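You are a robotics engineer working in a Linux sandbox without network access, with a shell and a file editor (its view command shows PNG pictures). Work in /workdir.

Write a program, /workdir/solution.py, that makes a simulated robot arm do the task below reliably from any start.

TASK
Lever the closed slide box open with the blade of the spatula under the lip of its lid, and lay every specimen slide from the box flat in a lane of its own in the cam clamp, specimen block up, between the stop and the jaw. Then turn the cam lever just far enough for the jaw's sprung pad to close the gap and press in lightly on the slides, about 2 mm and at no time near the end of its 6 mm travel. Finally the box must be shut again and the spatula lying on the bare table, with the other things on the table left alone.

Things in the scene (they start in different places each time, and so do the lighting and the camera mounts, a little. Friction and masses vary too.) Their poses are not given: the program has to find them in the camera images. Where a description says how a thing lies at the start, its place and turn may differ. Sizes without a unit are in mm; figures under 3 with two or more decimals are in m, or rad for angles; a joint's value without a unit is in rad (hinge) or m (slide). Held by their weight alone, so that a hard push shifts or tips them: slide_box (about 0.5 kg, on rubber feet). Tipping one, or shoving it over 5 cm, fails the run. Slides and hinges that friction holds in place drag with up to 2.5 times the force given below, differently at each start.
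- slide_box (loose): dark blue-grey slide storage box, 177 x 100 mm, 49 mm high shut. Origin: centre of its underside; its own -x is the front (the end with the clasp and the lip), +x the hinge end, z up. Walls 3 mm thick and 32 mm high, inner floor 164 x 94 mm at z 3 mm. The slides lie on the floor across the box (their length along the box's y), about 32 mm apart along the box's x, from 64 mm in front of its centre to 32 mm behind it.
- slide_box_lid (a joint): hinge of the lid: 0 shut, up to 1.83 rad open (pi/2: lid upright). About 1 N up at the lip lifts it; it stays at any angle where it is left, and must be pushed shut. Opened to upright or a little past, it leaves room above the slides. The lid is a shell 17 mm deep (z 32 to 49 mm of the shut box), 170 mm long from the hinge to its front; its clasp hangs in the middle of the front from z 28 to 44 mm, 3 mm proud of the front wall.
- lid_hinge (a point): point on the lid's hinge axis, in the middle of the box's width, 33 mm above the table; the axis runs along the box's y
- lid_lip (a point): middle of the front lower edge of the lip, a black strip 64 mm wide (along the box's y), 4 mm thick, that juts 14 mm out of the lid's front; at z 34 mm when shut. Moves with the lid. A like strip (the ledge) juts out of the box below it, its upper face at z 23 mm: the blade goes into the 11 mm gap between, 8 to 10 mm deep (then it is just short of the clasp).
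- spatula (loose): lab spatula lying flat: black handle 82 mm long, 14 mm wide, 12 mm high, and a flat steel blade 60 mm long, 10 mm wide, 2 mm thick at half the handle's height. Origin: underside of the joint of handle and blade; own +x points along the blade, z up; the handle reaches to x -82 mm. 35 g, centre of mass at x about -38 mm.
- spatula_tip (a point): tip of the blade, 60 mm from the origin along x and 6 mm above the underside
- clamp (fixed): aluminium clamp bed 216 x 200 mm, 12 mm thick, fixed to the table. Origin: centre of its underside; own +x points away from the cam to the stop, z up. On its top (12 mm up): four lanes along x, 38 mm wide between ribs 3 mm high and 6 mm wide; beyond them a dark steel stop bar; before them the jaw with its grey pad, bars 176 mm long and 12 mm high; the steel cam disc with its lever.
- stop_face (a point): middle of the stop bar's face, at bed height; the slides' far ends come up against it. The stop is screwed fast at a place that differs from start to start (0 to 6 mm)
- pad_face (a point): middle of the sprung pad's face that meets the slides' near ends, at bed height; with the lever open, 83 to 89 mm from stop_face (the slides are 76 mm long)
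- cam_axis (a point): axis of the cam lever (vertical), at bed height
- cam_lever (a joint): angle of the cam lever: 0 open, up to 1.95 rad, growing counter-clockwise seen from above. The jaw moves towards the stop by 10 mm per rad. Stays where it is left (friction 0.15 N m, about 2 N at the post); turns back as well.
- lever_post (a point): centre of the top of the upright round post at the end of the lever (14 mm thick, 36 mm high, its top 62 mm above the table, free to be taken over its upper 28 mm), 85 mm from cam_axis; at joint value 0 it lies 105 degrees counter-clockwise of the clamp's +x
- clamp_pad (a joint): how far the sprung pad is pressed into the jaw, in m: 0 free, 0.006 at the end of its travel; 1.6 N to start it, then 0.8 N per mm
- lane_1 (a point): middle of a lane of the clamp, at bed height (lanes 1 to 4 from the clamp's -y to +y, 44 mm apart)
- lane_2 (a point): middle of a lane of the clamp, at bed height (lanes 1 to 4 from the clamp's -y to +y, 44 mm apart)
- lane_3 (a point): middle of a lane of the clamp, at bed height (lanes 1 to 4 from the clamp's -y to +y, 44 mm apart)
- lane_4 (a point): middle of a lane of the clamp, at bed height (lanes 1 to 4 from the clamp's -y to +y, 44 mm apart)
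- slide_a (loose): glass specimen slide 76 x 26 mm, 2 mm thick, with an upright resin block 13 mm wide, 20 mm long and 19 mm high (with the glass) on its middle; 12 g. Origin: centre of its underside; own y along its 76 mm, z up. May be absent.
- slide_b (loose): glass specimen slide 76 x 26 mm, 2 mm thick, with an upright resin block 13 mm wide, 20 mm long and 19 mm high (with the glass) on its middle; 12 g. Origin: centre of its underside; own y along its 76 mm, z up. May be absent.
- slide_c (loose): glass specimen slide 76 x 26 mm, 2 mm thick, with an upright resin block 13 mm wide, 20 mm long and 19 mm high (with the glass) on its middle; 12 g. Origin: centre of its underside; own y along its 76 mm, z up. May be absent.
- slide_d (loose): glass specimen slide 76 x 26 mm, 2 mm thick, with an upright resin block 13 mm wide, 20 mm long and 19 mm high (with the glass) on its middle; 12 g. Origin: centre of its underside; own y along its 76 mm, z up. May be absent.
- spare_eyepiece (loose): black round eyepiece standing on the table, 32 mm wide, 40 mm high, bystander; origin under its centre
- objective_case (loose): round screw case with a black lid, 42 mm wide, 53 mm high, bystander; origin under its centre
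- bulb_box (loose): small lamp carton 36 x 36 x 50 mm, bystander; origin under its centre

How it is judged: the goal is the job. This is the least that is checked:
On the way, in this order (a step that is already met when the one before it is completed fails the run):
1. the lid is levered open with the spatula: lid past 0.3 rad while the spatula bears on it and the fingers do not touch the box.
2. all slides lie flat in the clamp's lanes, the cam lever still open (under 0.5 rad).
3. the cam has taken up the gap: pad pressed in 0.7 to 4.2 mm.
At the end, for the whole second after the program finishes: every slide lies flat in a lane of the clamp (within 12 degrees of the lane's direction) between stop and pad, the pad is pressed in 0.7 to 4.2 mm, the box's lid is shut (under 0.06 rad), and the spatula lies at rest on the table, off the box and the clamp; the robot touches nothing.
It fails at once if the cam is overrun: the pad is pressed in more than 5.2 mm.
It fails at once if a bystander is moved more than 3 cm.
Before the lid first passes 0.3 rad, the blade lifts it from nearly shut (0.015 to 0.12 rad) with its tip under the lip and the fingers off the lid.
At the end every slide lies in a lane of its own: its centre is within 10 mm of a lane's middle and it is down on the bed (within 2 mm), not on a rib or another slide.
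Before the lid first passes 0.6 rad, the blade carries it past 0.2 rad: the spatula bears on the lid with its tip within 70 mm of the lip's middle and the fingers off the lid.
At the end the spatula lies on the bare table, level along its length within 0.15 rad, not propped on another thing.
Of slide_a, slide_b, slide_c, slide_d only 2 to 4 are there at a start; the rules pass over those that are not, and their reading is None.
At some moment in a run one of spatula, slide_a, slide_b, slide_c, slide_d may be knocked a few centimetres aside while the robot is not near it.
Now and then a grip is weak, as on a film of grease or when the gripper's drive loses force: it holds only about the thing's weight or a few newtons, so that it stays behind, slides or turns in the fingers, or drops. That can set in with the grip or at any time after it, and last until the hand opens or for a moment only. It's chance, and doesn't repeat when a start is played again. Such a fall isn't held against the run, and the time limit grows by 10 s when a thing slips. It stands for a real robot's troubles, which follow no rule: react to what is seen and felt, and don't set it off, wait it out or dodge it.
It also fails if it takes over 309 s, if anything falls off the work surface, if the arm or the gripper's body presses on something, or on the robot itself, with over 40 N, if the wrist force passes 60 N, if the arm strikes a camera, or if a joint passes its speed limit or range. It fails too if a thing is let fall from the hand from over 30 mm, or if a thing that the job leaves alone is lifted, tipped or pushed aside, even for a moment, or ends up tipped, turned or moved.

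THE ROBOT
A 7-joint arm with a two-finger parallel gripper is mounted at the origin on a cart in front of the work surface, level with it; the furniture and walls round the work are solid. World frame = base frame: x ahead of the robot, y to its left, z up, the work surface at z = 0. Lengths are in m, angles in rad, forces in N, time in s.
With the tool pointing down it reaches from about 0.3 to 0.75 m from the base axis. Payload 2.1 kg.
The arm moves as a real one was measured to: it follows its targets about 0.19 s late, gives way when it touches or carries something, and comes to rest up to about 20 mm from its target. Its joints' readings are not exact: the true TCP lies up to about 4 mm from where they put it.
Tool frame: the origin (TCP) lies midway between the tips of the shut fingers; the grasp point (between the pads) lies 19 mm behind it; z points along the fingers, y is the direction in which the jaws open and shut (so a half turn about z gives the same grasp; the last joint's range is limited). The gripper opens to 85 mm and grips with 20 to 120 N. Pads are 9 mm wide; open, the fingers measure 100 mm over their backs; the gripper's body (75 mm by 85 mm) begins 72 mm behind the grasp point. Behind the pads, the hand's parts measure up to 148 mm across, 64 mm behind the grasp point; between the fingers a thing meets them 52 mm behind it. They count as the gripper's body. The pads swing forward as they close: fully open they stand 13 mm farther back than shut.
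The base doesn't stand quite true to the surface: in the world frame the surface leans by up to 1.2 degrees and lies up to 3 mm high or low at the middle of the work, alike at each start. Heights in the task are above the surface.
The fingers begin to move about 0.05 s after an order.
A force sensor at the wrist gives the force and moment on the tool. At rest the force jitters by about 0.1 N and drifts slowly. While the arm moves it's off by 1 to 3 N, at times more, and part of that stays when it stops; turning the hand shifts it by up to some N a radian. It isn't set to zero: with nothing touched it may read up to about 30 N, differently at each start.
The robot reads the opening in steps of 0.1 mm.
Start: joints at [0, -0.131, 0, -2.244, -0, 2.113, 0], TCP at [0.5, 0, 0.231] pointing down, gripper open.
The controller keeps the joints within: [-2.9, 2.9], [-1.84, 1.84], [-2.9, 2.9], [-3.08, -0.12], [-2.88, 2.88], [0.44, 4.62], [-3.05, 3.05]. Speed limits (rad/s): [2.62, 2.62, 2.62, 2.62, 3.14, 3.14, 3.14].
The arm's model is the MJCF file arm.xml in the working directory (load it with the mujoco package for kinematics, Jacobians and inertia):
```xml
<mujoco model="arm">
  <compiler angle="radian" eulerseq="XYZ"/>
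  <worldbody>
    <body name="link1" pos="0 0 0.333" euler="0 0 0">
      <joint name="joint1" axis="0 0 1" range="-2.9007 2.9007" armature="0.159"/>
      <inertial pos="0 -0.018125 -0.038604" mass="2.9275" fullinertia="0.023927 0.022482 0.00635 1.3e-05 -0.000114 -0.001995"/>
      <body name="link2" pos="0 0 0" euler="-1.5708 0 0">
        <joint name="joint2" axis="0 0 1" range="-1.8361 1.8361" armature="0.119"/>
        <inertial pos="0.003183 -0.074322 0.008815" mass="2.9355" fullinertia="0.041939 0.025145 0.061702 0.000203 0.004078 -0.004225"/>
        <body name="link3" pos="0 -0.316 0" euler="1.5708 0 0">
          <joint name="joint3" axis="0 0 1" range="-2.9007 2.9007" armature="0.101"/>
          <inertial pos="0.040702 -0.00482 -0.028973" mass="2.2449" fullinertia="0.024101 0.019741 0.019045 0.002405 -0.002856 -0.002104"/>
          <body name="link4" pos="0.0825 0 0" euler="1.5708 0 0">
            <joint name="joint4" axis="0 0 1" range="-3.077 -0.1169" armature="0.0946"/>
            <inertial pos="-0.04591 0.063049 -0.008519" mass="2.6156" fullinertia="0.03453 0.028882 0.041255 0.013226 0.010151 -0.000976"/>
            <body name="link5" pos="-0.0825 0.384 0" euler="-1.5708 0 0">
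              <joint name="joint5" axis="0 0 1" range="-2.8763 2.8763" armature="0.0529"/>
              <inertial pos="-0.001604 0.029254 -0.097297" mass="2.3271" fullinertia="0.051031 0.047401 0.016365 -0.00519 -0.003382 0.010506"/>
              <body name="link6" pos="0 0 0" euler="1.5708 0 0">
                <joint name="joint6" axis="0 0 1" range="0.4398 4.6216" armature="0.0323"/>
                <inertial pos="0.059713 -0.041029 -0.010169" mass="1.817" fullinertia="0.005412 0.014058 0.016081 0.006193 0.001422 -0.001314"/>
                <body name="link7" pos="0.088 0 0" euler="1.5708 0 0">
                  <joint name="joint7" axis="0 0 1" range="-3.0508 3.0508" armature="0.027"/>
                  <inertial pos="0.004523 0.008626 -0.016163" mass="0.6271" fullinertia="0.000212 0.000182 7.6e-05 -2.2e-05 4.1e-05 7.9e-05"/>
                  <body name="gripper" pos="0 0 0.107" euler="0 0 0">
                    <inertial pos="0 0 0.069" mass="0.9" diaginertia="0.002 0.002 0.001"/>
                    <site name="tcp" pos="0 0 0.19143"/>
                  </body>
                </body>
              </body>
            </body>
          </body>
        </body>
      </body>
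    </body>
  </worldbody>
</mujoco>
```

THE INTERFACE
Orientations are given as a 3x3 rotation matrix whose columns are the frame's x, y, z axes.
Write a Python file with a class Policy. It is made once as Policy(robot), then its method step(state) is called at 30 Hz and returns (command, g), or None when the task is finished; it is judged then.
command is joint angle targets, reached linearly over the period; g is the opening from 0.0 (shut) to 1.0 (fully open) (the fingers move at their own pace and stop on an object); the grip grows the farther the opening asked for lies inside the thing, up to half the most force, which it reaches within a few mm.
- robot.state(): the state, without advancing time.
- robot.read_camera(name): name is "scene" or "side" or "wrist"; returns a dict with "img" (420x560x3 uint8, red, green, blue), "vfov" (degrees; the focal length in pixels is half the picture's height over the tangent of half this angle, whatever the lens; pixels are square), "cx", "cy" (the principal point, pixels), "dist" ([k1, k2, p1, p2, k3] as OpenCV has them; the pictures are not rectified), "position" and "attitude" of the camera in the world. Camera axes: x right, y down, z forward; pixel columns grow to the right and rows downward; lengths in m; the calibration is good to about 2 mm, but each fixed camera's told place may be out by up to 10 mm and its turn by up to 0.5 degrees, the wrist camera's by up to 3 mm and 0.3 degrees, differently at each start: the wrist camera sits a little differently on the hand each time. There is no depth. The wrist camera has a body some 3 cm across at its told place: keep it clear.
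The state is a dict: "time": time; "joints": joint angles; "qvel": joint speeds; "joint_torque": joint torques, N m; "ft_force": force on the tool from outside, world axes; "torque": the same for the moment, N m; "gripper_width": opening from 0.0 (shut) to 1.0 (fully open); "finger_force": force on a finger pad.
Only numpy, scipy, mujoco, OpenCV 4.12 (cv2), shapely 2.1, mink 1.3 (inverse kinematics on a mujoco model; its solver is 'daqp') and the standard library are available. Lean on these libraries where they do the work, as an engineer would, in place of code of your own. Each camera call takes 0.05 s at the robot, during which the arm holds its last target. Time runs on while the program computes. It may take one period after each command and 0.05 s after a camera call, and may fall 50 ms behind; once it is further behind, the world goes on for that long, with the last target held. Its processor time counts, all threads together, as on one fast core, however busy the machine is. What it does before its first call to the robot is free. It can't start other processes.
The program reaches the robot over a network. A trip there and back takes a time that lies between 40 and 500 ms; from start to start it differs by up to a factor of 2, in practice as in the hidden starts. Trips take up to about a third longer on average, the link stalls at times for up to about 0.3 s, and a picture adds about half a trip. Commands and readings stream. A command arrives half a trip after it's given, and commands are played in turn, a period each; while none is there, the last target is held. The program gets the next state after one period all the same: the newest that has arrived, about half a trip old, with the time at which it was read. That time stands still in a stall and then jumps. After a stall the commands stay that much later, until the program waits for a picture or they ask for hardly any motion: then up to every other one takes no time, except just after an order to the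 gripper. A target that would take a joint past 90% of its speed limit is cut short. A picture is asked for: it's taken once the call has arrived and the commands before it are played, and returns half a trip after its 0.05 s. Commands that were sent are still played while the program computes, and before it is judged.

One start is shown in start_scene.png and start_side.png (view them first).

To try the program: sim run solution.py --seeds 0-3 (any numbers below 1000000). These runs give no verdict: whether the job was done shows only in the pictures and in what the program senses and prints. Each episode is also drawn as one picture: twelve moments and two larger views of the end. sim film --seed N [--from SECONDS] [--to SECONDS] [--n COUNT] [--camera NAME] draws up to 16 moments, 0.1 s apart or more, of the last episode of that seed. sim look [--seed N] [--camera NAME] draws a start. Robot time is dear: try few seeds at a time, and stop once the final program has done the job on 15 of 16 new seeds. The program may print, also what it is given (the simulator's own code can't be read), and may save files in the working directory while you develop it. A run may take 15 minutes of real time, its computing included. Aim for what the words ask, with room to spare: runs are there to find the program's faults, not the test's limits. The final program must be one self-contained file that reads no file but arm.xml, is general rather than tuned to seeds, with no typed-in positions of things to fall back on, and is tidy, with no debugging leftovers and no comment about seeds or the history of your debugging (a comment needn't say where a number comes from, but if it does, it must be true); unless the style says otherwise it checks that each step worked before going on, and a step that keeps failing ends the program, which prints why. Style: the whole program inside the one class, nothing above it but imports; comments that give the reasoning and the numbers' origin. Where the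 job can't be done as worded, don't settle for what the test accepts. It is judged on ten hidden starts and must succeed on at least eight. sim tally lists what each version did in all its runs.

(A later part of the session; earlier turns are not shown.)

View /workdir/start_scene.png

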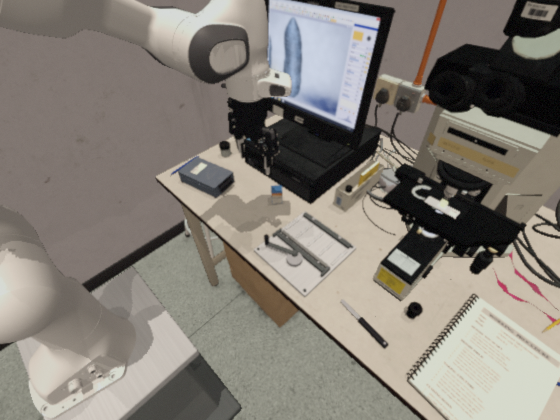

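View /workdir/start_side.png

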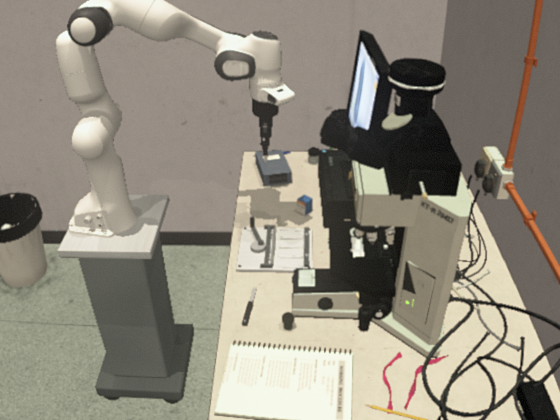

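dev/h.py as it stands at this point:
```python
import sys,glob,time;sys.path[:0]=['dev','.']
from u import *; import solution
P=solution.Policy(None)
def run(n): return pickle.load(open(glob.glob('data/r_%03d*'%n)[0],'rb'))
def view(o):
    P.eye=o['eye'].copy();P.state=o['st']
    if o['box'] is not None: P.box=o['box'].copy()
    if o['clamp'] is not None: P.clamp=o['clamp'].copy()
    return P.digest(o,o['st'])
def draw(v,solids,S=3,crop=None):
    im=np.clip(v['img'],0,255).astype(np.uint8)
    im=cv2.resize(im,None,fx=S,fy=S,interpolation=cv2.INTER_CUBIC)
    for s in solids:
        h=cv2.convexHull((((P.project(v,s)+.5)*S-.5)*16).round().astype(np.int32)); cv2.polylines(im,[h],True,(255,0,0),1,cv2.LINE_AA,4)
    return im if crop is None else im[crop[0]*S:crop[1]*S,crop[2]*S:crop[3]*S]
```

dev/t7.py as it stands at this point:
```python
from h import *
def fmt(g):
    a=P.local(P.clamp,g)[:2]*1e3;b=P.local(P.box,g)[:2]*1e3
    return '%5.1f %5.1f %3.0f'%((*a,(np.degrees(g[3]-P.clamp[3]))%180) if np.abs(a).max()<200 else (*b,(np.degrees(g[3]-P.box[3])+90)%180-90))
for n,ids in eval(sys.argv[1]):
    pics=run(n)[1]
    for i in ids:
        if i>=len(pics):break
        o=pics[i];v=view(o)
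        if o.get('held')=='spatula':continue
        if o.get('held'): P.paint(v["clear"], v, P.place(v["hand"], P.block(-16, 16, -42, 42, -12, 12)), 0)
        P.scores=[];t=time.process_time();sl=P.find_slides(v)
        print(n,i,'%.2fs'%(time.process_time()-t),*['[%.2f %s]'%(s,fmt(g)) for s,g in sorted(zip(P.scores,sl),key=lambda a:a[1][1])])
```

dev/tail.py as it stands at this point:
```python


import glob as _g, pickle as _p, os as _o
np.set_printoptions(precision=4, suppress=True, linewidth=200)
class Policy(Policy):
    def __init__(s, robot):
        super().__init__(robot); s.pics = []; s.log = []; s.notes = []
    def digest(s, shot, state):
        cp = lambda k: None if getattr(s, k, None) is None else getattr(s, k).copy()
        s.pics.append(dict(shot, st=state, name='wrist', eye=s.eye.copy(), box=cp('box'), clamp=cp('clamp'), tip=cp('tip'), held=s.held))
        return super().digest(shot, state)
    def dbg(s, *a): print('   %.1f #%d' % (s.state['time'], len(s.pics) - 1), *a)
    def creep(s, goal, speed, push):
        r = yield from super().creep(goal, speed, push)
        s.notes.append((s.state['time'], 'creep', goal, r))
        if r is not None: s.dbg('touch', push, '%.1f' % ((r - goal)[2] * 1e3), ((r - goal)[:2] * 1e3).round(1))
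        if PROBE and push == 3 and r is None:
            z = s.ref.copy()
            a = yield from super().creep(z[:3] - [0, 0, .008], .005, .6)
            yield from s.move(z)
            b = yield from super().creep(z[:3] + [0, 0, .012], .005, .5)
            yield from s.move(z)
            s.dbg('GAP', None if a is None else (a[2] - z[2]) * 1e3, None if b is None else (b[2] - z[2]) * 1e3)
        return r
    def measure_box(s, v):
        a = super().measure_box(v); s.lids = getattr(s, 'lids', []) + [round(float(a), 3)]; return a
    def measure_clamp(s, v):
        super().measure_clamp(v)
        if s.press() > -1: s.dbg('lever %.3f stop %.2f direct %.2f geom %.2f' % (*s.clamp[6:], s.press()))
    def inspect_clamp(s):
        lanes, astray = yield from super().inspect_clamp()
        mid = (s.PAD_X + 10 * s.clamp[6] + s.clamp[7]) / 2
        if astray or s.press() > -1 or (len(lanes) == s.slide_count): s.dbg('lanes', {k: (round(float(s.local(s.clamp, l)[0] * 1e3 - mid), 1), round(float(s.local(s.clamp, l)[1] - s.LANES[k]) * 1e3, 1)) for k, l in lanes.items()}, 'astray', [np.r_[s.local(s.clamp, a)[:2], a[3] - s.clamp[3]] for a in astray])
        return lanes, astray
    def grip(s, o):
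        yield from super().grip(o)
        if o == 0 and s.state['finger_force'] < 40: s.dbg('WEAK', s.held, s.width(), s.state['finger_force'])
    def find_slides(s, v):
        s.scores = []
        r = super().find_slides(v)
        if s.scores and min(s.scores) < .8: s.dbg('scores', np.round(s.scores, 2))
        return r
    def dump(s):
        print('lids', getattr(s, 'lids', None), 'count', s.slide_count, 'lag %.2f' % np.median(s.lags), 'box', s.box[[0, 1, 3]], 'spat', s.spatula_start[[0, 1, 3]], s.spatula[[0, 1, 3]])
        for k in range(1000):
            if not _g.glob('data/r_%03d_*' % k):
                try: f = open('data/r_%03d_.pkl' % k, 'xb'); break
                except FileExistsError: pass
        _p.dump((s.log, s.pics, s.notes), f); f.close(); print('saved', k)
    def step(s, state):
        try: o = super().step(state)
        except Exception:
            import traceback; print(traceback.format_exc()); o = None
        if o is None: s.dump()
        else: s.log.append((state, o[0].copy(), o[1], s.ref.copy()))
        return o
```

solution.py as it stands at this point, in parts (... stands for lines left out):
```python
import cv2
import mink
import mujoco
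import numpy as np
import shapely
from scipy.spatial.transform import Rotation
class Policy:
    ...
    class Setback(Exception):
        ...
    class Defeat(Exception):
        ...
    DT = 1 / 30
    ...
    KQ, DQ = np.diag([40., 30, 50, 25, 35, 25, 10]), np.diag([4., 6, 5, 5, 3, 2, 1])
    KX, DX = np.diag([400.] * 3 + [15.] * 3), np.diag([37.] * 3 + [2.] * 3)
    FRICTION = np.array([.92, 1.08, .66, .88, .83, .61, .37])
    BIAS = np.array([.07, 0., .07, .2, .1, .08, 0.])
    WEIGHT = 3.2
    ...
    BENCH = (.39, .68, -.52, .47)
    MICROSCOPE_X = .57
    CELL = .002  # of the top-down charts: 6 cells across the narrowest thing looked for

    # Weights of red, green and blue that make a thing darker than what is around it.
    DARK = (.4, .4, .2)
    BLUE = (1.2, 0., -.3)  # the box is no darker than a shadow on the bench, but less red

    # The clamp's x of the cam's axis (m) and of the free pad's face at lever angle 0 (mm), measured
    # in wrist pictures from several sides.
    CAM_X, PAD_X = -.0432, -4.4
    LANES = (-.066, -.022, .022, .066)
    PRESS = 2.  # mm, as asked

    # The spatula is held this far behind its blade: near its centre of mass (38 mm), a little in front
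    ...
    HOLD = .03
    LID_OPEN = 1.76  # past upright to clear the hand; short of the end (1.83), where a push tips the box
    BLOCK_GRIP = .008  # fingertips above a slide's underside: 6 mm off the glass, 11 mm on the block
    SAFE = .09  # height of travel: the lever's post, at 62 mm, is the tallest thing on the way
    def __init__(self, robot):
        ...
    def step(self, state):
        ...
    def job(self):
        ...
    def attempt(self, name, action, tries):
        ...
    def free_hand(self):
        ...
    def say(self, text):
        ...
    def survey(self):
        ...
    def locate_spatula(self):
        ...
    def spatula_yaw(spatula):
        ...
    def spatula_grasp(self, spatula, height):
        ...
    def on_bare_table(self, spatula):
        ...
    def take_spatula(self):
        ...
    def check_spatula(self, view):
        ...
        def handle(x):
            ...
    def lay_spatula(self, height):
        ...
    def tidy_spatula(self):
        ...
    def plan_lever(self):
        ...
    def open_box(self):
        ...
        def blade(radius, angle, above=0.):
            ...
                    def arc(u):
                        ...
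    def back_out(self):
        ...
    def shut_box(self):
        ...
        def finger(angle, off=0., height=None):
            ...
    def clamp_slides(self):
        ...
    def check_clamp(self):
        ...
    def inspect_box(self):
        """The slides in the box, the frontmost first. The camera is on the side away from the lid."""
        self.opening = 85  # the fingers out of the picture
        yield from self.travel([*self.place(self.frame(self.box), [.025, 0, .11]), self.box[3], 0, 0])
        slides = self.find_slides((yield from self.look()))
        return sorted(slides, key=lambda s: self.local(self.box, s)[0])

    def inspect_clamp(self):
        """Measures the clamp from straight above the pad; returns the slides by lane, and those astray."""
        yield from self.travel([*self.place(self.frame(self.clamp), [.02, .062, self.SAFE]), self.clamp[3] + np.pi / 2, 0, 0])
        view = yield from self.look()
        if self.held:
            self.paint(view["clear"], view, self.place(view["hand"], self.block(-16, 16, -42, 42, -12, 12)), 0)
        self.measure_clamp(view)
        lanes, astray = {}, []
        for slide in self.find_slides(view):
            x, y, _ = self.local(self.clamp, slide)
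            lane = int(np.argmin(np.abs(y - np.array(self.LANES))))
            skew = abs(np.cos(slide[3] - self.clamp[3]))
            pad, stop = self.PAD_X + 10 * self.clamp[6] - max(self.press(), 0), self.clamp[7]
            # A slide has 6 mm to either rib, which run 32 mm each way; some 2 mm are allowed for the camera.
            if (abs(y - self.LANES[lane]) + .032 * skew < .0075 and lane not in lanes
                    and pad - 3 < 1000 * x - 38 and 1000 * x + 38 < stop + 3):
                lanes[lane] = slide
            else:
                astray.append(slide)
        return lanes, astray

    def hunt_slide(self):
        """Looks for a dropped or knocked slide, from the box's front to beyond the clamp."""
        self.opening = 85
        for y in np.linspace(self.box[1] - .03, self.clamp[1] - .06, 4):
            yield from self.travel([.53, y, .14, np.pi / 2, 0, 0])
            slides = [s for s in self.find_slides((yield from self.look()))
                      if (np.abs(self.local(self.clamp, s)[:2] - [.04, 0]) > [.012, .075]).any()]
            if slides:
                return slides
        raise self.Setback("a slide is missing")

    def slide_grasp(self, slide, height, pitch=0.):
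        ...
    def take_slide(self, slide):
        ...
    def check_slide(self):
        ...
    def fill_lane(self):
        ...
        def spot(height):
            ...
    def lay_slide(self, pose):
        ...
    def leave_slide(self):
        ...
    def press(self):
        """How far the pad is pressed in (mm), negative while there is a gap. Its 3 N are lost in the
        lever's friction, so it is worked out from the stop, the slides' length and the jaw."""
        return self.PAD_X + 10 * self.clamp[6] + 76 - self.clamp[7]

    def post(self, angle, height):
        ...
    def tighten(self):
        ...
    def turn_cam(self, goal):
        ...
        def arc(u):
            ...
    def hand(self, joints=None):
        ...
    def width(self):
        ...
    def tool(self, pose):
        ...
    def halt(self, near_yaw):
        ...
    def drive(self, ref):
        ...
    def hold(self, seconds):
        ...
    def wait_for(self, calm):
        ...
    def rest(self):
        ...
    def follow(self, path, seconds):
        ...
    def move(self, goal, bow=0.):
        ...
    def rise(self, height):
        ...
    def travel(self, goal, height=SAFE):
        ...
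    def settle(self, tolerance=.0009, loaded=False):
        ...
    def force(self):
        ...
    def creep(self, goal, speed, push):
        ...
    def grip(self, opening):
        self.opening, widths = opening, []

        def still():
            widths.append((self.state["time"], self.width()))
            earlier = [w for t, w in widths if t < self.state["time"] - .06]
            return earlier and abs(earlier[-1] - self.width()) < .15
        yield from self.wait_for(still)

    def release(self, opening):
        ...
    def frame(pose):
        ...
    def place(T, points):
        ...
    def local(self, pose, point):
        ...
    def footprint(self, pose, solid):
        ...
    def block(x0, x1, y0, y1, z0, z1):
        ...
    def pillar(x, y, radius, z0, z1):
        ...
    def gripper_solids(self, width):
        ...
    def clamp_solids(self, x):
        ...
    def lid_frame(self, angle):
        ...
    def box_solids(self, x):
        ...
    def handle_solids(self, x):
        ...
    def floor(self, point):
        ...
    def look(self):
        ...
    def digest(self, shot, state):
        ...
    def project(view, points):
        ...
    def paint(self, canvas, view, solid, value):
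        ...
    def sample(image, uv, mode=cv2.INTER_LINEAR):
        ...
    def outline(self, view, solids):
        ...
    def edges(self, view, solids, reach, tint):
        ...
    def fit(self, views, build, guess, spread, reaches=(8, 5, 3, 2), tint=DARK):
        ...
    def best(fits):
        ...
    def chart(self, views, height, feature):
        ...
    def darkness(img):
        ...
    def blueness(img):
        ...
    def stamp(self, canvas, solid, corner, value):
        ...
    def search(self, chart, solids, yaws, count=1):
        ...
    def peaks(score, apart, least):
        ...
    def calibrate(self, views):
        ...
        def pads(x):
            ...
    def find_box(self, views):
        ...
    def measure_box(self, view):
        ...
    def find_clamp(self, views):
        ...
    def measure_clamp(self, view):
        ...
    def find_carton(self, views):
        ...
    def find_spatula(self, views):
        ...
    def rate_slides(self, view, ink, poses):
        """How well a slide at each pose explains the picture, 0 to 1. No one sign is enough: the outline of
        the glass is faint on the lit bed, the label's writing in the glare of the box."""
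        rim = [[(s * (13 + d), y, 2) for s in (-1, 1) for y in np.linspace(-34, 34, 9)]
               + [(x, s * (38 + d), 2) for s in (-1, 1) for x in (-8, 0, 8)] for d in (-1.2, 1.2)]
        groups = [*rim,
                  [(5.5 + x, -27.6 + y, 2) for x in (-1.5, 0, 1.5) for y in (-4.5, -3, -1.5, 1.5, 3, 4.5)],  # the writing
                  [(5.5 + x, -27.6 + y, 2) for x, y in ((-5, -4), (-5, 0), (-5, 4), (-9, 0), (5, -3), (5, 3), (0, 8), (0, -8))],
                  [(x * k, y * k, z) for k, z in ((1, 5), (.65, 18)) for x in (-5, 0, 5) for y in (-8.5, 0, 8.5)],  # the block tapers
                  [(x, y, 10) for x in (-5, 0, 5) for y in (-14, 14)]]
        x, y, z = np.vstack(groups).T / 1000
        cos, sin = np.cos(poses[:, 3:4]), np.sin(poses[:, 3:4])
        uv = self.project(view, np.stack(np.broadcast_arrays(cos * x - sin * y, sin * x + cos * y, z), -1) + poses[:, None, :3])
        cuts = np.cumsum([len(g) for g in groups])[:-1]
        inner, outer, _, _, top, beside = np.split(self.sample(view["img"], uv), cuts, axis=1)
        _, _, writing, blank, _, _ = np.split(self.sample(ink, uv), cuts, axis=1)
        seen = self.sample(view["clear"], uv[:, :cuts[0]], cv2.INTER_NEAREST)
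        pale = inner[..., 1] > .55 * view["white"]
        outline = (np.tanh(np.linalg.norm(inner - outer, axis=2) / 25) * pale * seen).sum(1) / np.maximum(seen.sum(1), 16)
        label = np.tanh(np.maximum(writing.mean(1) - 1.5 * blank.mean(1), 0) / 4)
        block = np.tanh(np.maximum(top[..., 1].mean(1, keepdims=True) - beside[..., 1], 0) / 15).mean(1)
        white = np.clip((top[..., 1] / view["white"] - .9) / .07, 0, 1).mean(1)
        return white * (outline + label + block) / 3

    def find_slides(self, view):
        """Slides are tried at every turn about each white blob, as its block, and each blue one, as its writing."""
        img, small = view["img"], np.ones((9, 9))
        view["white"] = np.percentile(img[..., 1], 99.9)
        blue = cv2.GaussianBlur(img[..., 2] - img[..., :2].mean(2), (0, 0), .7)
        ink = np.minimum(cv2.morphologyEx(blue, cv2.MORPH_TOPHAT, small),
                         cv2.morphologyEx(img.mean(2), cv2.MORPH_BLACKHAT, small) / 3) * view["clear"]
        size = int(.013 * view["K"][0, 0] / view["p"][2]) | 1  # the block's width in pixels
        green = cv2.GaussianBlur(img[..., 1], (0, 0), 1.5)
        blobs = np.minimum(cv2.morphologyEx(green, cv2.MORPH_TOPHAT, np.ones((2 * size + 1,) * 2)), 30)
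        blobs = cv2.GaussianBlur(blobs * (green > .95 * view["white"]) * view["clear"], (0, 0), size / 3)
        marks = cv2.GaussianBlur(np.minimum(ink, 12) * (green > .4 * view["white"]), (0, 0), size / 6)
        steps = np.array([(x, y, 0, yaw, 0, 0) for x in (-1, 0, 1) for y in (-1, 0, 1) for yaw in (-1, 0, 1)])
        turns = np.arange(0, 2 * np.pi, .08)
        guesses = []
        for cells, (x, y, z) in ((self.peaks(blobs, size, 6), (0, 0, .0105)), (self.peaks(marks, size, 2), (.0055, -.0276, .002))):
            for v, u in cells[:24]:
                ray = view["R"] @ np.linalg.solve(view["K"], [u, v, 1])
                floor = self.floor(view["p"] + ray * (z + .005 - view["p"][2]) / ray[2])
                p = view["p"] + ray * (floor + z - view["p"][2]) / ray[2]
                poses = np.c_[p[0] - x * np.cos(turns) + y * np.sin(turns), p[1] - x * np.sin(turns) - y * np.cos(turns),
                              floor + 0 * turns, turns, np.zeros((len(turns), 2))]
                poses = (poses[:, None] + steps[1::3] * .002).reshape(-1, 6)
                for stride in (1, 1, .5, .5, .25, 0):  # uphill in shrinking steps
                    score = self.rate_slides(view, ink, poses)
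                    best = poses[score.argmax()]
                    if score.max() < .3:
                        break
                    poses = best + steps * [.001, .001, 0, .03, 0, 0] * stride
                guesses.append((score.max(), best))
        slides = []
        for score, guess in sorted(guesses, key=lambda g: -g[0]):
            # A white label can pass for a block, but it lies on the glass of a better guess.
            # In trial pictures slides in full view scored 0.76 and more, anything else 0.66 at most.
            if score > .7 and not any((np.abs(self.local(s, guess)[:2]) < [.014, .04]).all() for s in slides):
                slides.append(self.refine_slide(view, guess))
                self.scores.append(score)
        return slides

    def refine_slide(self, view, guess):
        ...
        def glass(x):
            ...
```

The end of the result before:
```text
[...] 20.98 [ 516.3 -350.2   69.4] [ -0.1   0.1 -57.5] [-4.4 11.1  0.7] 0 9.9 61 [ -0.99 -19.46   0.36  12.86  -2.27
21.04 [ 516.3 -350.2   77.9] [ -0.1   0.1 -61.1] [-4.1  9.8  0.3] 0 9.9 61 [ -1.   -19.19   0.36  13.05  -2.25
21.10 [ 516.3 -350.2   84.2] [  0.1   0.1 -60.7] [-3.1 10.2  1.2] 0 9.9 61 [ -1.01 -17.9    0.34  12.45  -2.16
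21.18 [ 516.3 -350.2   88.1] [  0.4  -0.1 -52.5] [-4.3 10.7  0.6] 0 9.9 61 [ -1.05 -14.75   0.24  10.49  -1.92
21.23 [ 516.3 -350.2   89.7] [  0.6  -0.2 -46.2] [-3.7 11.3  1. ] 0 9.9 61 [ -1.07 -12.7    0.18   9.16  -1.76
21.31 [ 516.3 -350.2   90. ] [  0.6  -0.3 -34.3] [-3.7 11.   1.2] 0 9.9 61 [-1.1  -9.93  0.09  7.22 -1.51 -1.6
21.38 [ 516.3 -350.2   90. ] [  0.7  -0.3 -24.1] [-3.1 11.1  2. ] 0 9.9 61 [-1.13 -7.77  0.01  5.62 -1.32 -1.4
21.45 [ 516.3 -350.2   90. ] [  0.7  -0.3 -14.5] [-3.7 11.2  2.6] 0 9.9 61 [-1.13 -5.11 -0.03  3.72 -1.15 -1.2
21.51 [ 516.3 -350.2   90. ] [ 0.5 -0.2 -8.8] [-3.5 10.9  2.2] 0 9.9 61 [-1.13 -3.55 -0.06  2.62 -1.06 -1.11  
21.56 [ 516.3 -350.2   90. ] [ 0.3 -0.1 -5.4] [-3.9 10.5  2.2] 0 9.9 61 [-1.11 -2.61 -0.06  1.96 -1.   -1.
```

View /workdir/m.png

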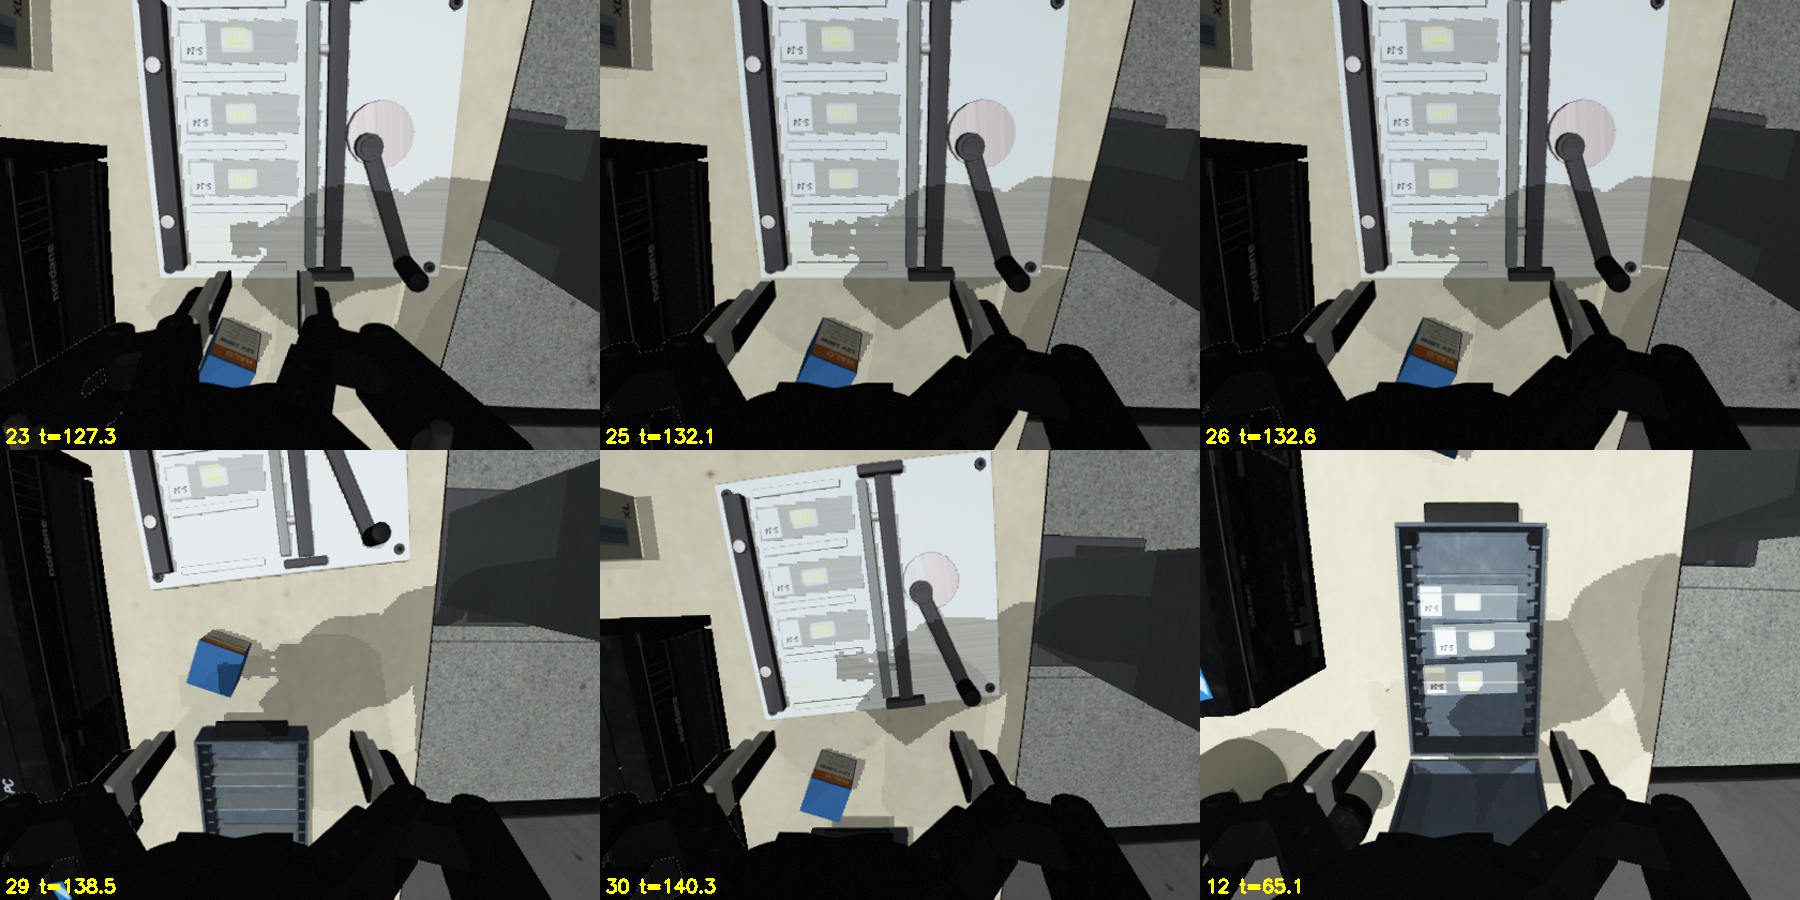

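```bash
cd /workdir && cat > dev/t9.py <<'E'
# dumps candidates with crops for all slide-finding pictures
from h import *
import inspect,textwrap
src=textwrap.dedent(inspect.getsource(solution.Policy.find_slides)).replace('score > .7','score > .33').replace('self.refine_slide(view, guess)','guess').replace('return slides','return slides, ink')
ns=dict(solution.__dict__);exec(src,ns)
out=[]
for n,ids in eval(sys.argv[1]):
    pics=run(n)[1]
    for i in ids:
        if i>=len(pics):break
        o=pics[i];v=view(o)
        if o.get('held')=='spatula':continue
        if o.get('held'): P.paint(v["clear"], v, P.place(v["hand"], P.block(-16, 16, -42, 42, -12, 12)), 0)
        P.scores=[];sl,ink=ns['find_slides'](P,v)
        for s,g in zip(P.scores,sl):
            grid=np.stack(np.broadcast_arrays(np.arange(-18,18,.4)[:,None],np.arange(-44,44,.4),2),-1)/1000
            im=np.clip(P.sample(v['img'],P.project(v,P.place(P.frame(g),grid)),cv2.INTER_CUBIC),0,255).astype(np.uint8)
            out.append((s,n,i,g,im))
out.sort(key=lambda a:-a[0]);print(len(out))
pickle.dump(out,open('data/cands.pkl','wb'))
sel=[o for o in out if .4<o[0]<.8][:128];ims=[]
for o in sel:
    im=np.pad(o[4],((14,2),(2,2),(0,0)));cv2.putText(im,'%.2f %d/%d'%o[:3],(2,11),0,.4,(255,255,0));ims.append(im)
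ims+=[ims[0]*0]*(-len(ims)%8)
save('m.png',np.vstack([np.hstack(ims[i:i+8]) for i in range(0,len(ims),8)]))
E
python dev/t9.py '(2,range(18,28)),(4,range(12,32)),(5,range(12,27)),(6,range(12,35)),(7,range(12,27)),(8,range(12,27)),(9,range(12,27)),(10,range(12,32))'
```

View /workdir/m.png

```text
565
```

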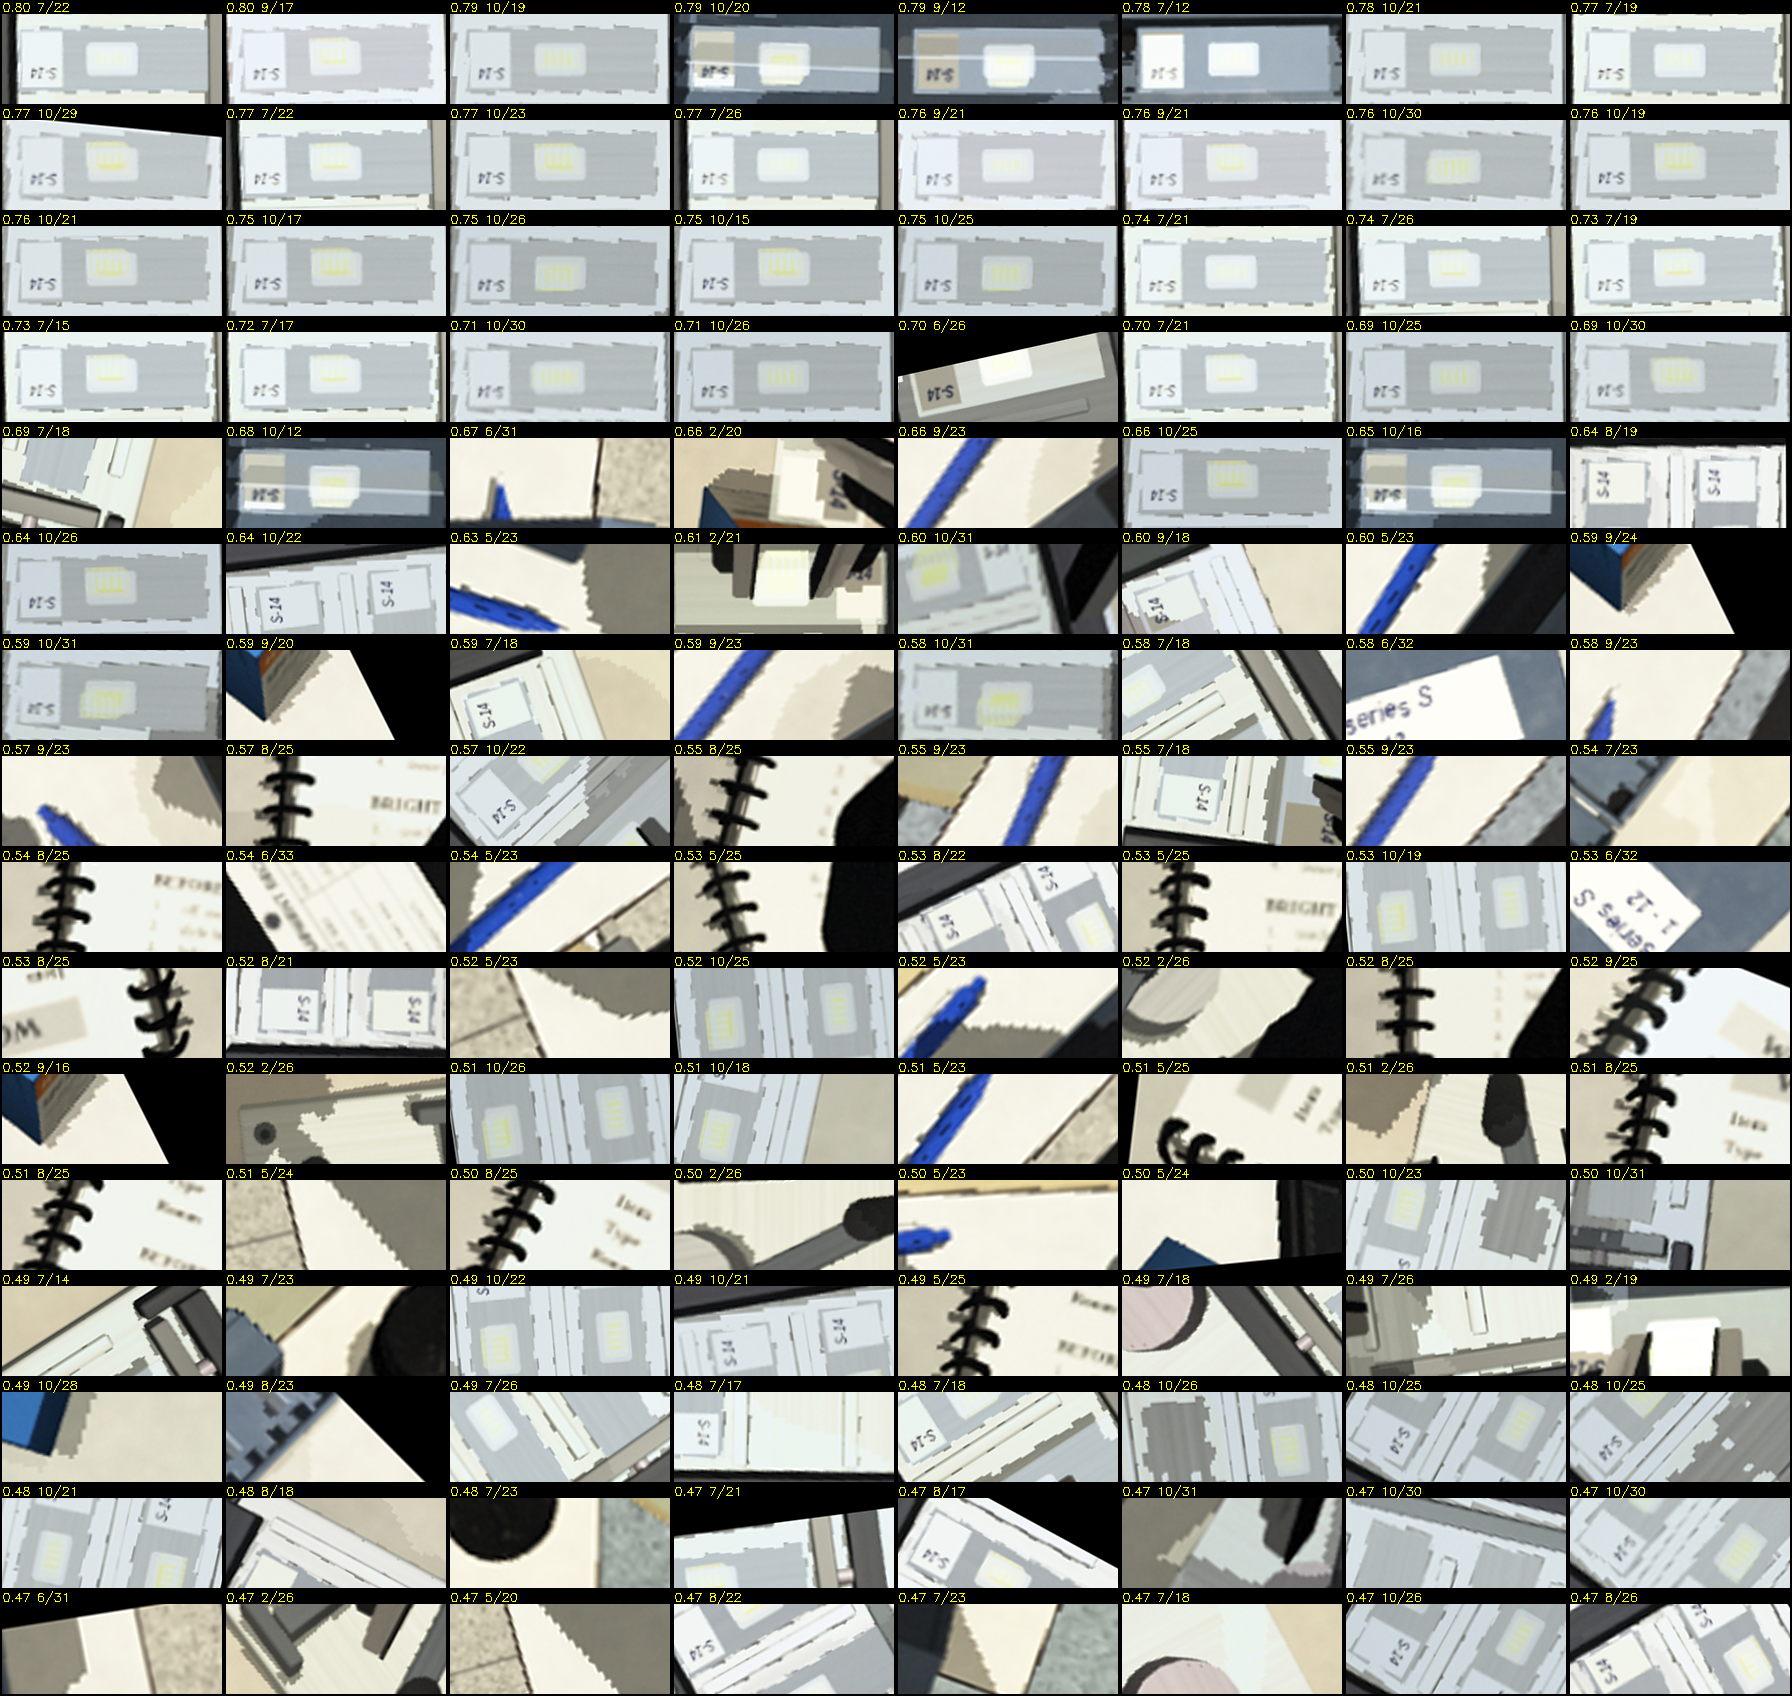

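```bash
cd /workdir && cat > dev/t10.py <<'E'
from h import *
out=pickle.load(open('data/cands.pkl','rb'))
sel=[k for k,o in enumerate(out) if .4<o[0]<.8]
true={k for k,o in enumerate(out) if o[0]>=.8}|{sel[i] for i in [*range(32),33,37,38,40,48,52]}
runs={};views={}
def V(n,i):
    if (n,i) not in views:
        if n not in runs: runs[n]=run(n)[1]
        o=runs[n][i];views[n,i]=view(o)
    return views[n,i]
def patch(v,g,m=0,res=.5):
    grid=np.stack(np.broadcast_arrays(5.5+np.arange(-3.5-m,3.6+m,res)[:,None],-27.6+np.arange(-6.5-m,6.6+m,res),2),-1)/1000
    return P.sample(v['img'],P.project(v,P.place(P.frame(g),grid)),cv2.INTER_CUBIC)[...,:2].mean(2)
o=[o for o in out if o[1:3]==(4,22)][0];T=patch(V(4,22),o[3])
def match(v,g,T):
    best=(-1,)
    for a in (-.12,0,.12):
        h=np.r_[P.place(P.frame(g),[-.0276*a,-.0055*a,0]),g[3]+a,0,0]
        p=patch(v,h,2);r=cv2.matchTemplate(p,T,cv2.TM_CCOEFF_NORMED);i,j=np.unravel_index(r.argmax(),r.shape)
        best=max(best,(r.max(),a,i,j,p[i:i+T.shape[0],j:j+T.shape[1]]),key=lambda b:b[0])
    return best
for it in range(2):
    ms=[match(V(*out[k][1:3]),out[k][3],T) for k in true]
    T=np.mean([(m[4]-m[4].mean())/m[4].std() for m in ms if m[0]>.6],0).astype(np.float32)
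print('shift',np.mean([m[2:4] for m in ms],0)*.5-2)
np.save('data/T.npy',T)
D=(T.max()-T)/np.ptp(T)
for r in D[::-1,::-1]: print(''.join(' .:-=+*#%@'[int(x*9.9)]*2 for x in r))
if __name__=='__main__':
  a=sorted((round(float(match(V(*o[1:3]),o[3],T)[0]),2),round(o[0],2),*o[1:3]) for k,o in enumerate(out) if k in true);print(len(a),[tuple(map(float,x)) for x in a[:25]])
  a=sorted((round(float(match(V(*o[1:3]),o[3],T)[0]),2),round(o[0],2),*o[1:3]) for k,o in enumerate(out) if k not in true);print(len(a),[tuple(map(float,x)) for x in a[::-1][:25]])
E
python dev/t10.py
```

```text
shift [-0.1291  0.0824]
                                                      
          ........                                    
        ..--====--..          ..----..      ::::..    
      ..--++++++++--..      ..==##**--    ::****--    
      ..==++==----::        ..==####--  ..++@@%%--    
      ..==**==::..          ..--++++::..--**@@##::    
      ..--****++::....      ..--====::::==**##++::    
        ..==****++------::  ..--==----==++****++::    
      ....::==**##**++++::....==++----**##%%%%++::    
    ..--======****++==--::..--****====**%%@@@@**::    
    ..--**%%%%##++::......--##@@@@++--::==####==..    
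      ::++####++::      ..--**%%##==..  ..----::      
        ..::::..          ..::----::      ....        
                                                      
                                                      
182 [(0.47, 0.91, 4.0, 28.0), (0.51, 0.96, 4.0, 29.0), (0.51, 0.97, 6.0, 21.0), (0.52, 0.96, 4.0, 25.0), (0.52, 0.96, 6.0, 25.0), (0.53, 0.91, 2.0, 18.0), (0.54, 0.95, 6.0, 23.0), (0.54, 0.96, 4.0, 21.0), (0.56, 0.93, 5.0, 16.0), (0.56, 0.96, 4.0, 27.0), (0.57, 0.95, 6.0, 27.0), (0.59, 0.95, 4.0, 19.0), (0.59, 0.96, 4.0, 23.0), (0.59, 0.96, 4.0, 31.0), (0.61, 0.97, 6.0, 19.0), (0.62, 0.98, 6.0, 30.0), (0.63, 0.97, 5.0, 12.0), (0.63, 0.98, 4.0, 18.0), (0.66, 0.96, 4.0, 30.0), (0.68, 0.92, 9.0, 18.0), (0.68, 0.96, 4.0, 22.0), (0.68, 0.96, 4.0, 26.0), (0.73, 0.95, 6.0, 26.0), (0.73, 0.96, 6.0, 22.0), (0.74, 0.97, 6.0, 18.0)]
383 [(0.57, 0.47, 7.0, 21.0), (0.57, 0.42, 8.0, 26.0), (0.55, 0.47, 7.0, 18.0), (0.54, 0.41, 6.0, 31.0), (0.52, 0.61, 2.0, 21.0), (0.51, 0.58, 6.0, 32.0), (0.51, 0.52, 2.0, 26.0), (0.49, 0.47, 8.0, 17.0), (0.48, 0.52, 5.0, 23.0), (0.47, 0.5, 10.0, 31.0), (0.47, 0.42, 10.0, 27.0), (0.47, 0.41, 9.0, 23.0), (0.47, 0.39, 6.0, 31.0), (0.47, 0.38, 7.0, 19.0), (0.46, 0.51, 5.0, 24.0), (0.46, 0.49, 10.0, 28.0), (0.46, 0.45, 8.0, 15.0), (0.46, 0.43, 8.0, 19.0), (0.46, 0.34, 6.0, 24.0), (0.45, 0.47, 5.0, 20.0), (0.44, 0.6, 10.0, 31.0), (0.44, 0.5, 5.0, 23.0), (0.44, 0.46, 7.0, 24.0), (0.43, 0.69, 7.0, 18.0), (0.43, 0.64, 8.0, 19.0)]
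```

```bash
cd /workdir && cat > dev/t11.py <<'E'
from t10 import *
S=T[::2,::2][1:7,1:13] if 0 else T[::2,::2]
S=np.round((S.max()-S)/np.ptp(S)*9).astype(int)
print([''.join(map(str,r)) for r in S[::-1,::-1]])
T2=-cv2.resize(S.astype(np.float32),(T.shape[1]+1,T.shape[0]+1),interpolation=cv2.INTER_CUBIC)[:-1,:-1].copy()
for TT in (T,T2):
  f=lambda o:(round(float(match(V(*o[1:3]),o[3],TT)[0]+o[0]),2),round(float(o[0]),2),*o[1:3])
  print(sorted(f(o) for k,o in enumerate(out) if k in true)[:12])
  print(sorted(f(o) for k,o in enumerate(out) if k not in true)[::-1][:12])
E
cd /workdir; python - <<'E'
import sys;sys.path.insert(0,'dev');exec(open('dev/t11.py').read())
E
```

```text
shift [-0.1291  0.0824]
                                                      
          ........                                    
        ..--====--..          ..----..      ::::..    
      ..--++++++++--..      ..==##**--    ::****--    
      ..==++==----::        ..==####--  ..++@@%%--    
      ..==**==::..          ..--++++::..--**@@##::    
      ..--****++::....      ..--====::::==**##++::    
        ..==****++------::  ..--==----==++****++::    
      ....::==**##**++++::....==++----**##%%%%++::    
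    ..--======****++==--::..--****====**%%@@@@**::    
    ..--**%%%%##++::......--##@@@@++--::==####==..    
      ::++####++::      ..--**%%##==..  ..----::      
        ..::::..          ..::----::      ....        
                                                      
                                                      
['00000000000000', '00144101320220', '00543102832930', '00373111524820', '01247632548820', '01785127935710', '00221012311200', '00000000000000']
[(1.38, 0.91, 4, 28), (1.44, 0.91, 2, 18), (1.47, 0.58, 10, 31), (1.47, 0.96, 4, 29), (1.47, 0.97, 6, 21), (1.48, 0.96, 4, 25), (1.48, 0.96, 6, 25), (1.49, 0.93, 5, 16), (1.49, 0.95, 6, 23), (1.5, 0.59, 10, 31), (1.5, 0.96, 4, 21), (1.51, 0.96, 4, 27)]
[(1.13, 0.61, 2, 21), (1.11, 0.69, 7, 18), (1.09, 0.58, 6, 32), (1.07, 0.64, 8, 19), (1.06, 0.66, 2, 20), (1.04, 0.6, 10, 31), (1.04, 0.47, 7, 21), (1.03, 0.52, 2, 26), (1.02, 0.66, 9, 23), (1.02, 0.47, 7, 18), (1.0, 0.59, 7, 18), (1.0, 0.52, 5, 23)]
[(1.37, 0.91, 4, 28), (1.43, 0.97, 6, 21), (1.45, 0.93, 5, 16), (1.45, 0.96, 6, 25), (1.46, 0.96, 4, 21), (1.46, 0.96, 4, 25), (1.46, 0.96, 4, 29), (1.48, 0.91, 2, 18), (1.5, 0.95, 6, 23), (1.51, 0.58, 10, 31), (1.52, 0.65, 10, 16), (1.52, 0.95, 6, 27)]
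[(1.16, 0.69, 7, 18), (1.12, 0.66, 2, 20), (1.1, 0.58, 6, 32), (1.08, 0.64, 8, 19), (1.08, 0.61, 2, 21), (1.07, 0.6, 10, 31), (1.07, 0.47, 7, 21), (1.05, 0.66, 9, 23), (1.05, 0.63, 5, 23), (1.04, 0.52, 2, 26), (1.02, 0.6, 9, 18), (1.02, 0.47, 8, 17)]
```

```bash
cd /workdir && python - <<'E'
s=open('solution.py').read()
def rep(a,b):
    global s
    assert s.count(a)==1,a
    s=s.replace(a,b)
rep("""                guesses.append((score.max(), best))
""","""                if score.max() > .4:
                    guesses.append((score.max() + self.read_label(view, best), best))
""")
rep("""            # In trial pictures slides in full view scored 0.76 and more, anything else 0.66 at most.
            if score > .7""","""            # In trial pictures slides scored 1.37 and more, anything else 1.16 at most.
            if score > 1.26""")
rep("""    def find_slides(self, view):""","""    def read_label(self, view, slide):
        \"\"\"How like the writing on the labels the picture is, up to 1, within 2 mm and 7 degrees of this pose.\"\"\"
        writing = cv2.resize(-np.float32([[*map(int, row)] for row in self.WRITING]), (27, 15), interpolation=cv2.INTER_CUBIC)
        grid = np.stack(np.broadcast_arrays(np.arange(11, -12, -1)[:, None], np.arange(17, -18, -1), 0), -1) / 2000
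        middle = self.place(self.frame(slide), self.LABEL)
        patches = [self.sample(view["img"], self.project(view, self.place(self.frame([*middle, slide[3] + turn, 0, 0]), grid)))
                   for turn in (-.12, 0, .12)]
        return max(cv2.matchTemplate(p[..., :2].mean(2), writing, cv2.TM_CCOEFF_NORMED).max() for p in patches)

    def find_slides(self, view):""")
rep("""    # The clamp's x of the cam's axis""","""    # The blue "S-14" that all slides bear: its middle on the slide and its darkness in each square mm,
    # averaged over wrist pictures.
    LABEL = (.0055, -.0276, .002)
    WRITING = ("00000000000000",
               "00144101320220",
               "00543102832930",
               "00373111524820",
               "01247632548820",
               "01785127935710",
               "00221012311200",
               "00000000000000")

    # The clamp's x of the cam's axis""")
rep("(self.peaks(marks, size, 2), (.0055, -.0276, .002))","(self.peaks(marks, size, 2), self.LABEL)")
rep("""                  [(5.5 + x, -27.6 + y, 2) for x in (-1.5, 0, 1.5) for y in (-4.5, -3, -1.5, 1.5, 3, 4.5)],  # the writing
                  [(5.5 + x, -27.6 + y, 2) for x, y in""","""                  [(u + x, v + y, 2) for x in (-1.5, 0, 1.5) for y in (-4.5, -3, -1.5, 1.5, 3, 4.5)],  # the writing
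                  [(u + x, v + y, 2) for x, y in""")
rep("""        groups = [*rim,""","""        u, v, _ = np.multiply(self.LABEL, 1000)
        groups = [*rim,""")
rep("""        self.opening, widths = opening, []
""","""        self.opening, before, widths = opening, self.width(), []
""")
rep("""            return earlier and abs(earlier[-1] - self.width()) < .15
""","""            begun = abs(self.width() - before) > 1 or abs(self.width() - opening) < 2  # the order may be held up
            return begun and earlier and abs(earlier[-1] - self.width()) < .15
""")
rep("""        lever's friction, so it is worked out from the stop, the slides' length and the jaw.\"\"\"
        return self.PAD_X + 10 * self.clamp[6] + 76 - self.clamp[7]""","""        lever's friction, so it is worked out from the stop, the jaw and the slides' length: with 76 mm
        slides between them, stop and pad measured 76.7 mm apart in the pictures.\"\"\"
        return self.PAD_X + 10 * self.clamp[6] + 76.7 - self.clamp[7]""")
open('solution.py','w').write(s)
t=open('dev/tail.py').read()
t=t.replace("min(s.scores) < .8","min(s.scores) < 1.4")
t=t.replace("if astray or s.press() > -1 or (len(lanes) == s.slide_count): s.dbg","if astray or s.press() > -1: s.dbg")
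t=t.replace("if r is not None: s.dbg('touch'","if r is not None and not (push == 1.5 and s.held and 10 < (r - goal)[2] * 1e3 < 13.9): s.dbg('touch'")
t=t.replace("    def dump(s):","""    def inspect_box(s):
        r = yield from super().inspect_box()
        s.dbg('box', *['(%.0f %.0f %.0f)' % (*s.local(s.box, a)[:2] * 1e3, (np.degrees(a[3] - s.box[3]) + 90) % 180 - 90) for a in r])
        return r
    def dump(s):""")
open('dev/tail.py','w').write(t)
E
python dev/t7.py '(10,range(12,32)),(2,range(14,30))'
```

```text
10 12 0.52s [1.88 -30.4  -5.3  -1] [1.77  -1.1   5.0   2] [1.59  31.1  -4.3   2]
10 13 0.24s
10 14 0.08s
10 15 0.43s [1.67  40.9 -65.9  90]
10 16 0.23s [1.79  -1.1   5.0   2] [1.53  31.1  -4.3   2]
10 17 0.28s [1.65  40.4 -65.7  91]
10 18 0.32s [1.68  39.9 -64.9  90]
10 19 0.51s [1.69  40.6 -65.6  90] [1.73  39.2 -20.7  90]
10 20 0.13s [1.62  31.1  -4.2   2]
10 21 0.61s [1.68  40.0 -65.4  90] [1.73  39.2 -20.6  90]
10 22 0.48s [1.74  40.3 -64.7  90] [1.71  39.0 -20.2  90]
10 23 0.70s [1.70  40.2 -65.8  91] [1.73  39.4 -20.8  90] [1.77  40.1  22.1  90]
10 24 0.14s
10 25 0.58s [1.58  40.3 -65.3  90] [1.63  39.0 -20.7  90] [1.69  39.7  22.2  90]
10 26 0.58s [1.56  40.3 -65.3  90] [1.64  39.0 -20.7  90] [1.71  39.7  22.1  90]
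10 27 0.12s
10 28 0.13s
10 29 0.36s [1.71  40.6  21.7  90]
10 30 0.59s [1.62  40.2 -66.3  90] [1.65  38.8 -21.6  90] [1.70  39.6  21.5  91]
10 31 0.67s [1.48  39.5 -66.7  90] [1.47  38.5 -22.4  91] [1.40  38.6  20.6  90]
2 14 0.47s [1.78  27.5  -3.8  -2]
2 15 0.48s [1.46 -68.5  -2.8  -1] [1.65  27.5  -3.6  -2]
2 16 0.38s
2 17 0.43s
2 18 0.33s [1.74 -10.7   0.4  25] [1.43  31.0  -3.9  -1]
2 19 0.26s [1.78 -10.6   0.3  25]
2 20 0.36s
2 21 0.29s
2 22 0.35s [1.91  45.8 -67.0  90]
2 23 0.31s [1.74 -10.7   0.4  25]
2 24 0.49s [1.83  46.9 -66.6  89]
2 25 0.55s [1.76  46.1 -66.1  90]
2 26 0.52s
2 27 0.35s [1.86  46.5 -66.1  90]
2 28 0.48s
2 29 0.37s [1.31  48.2 -24.4 -13]
```

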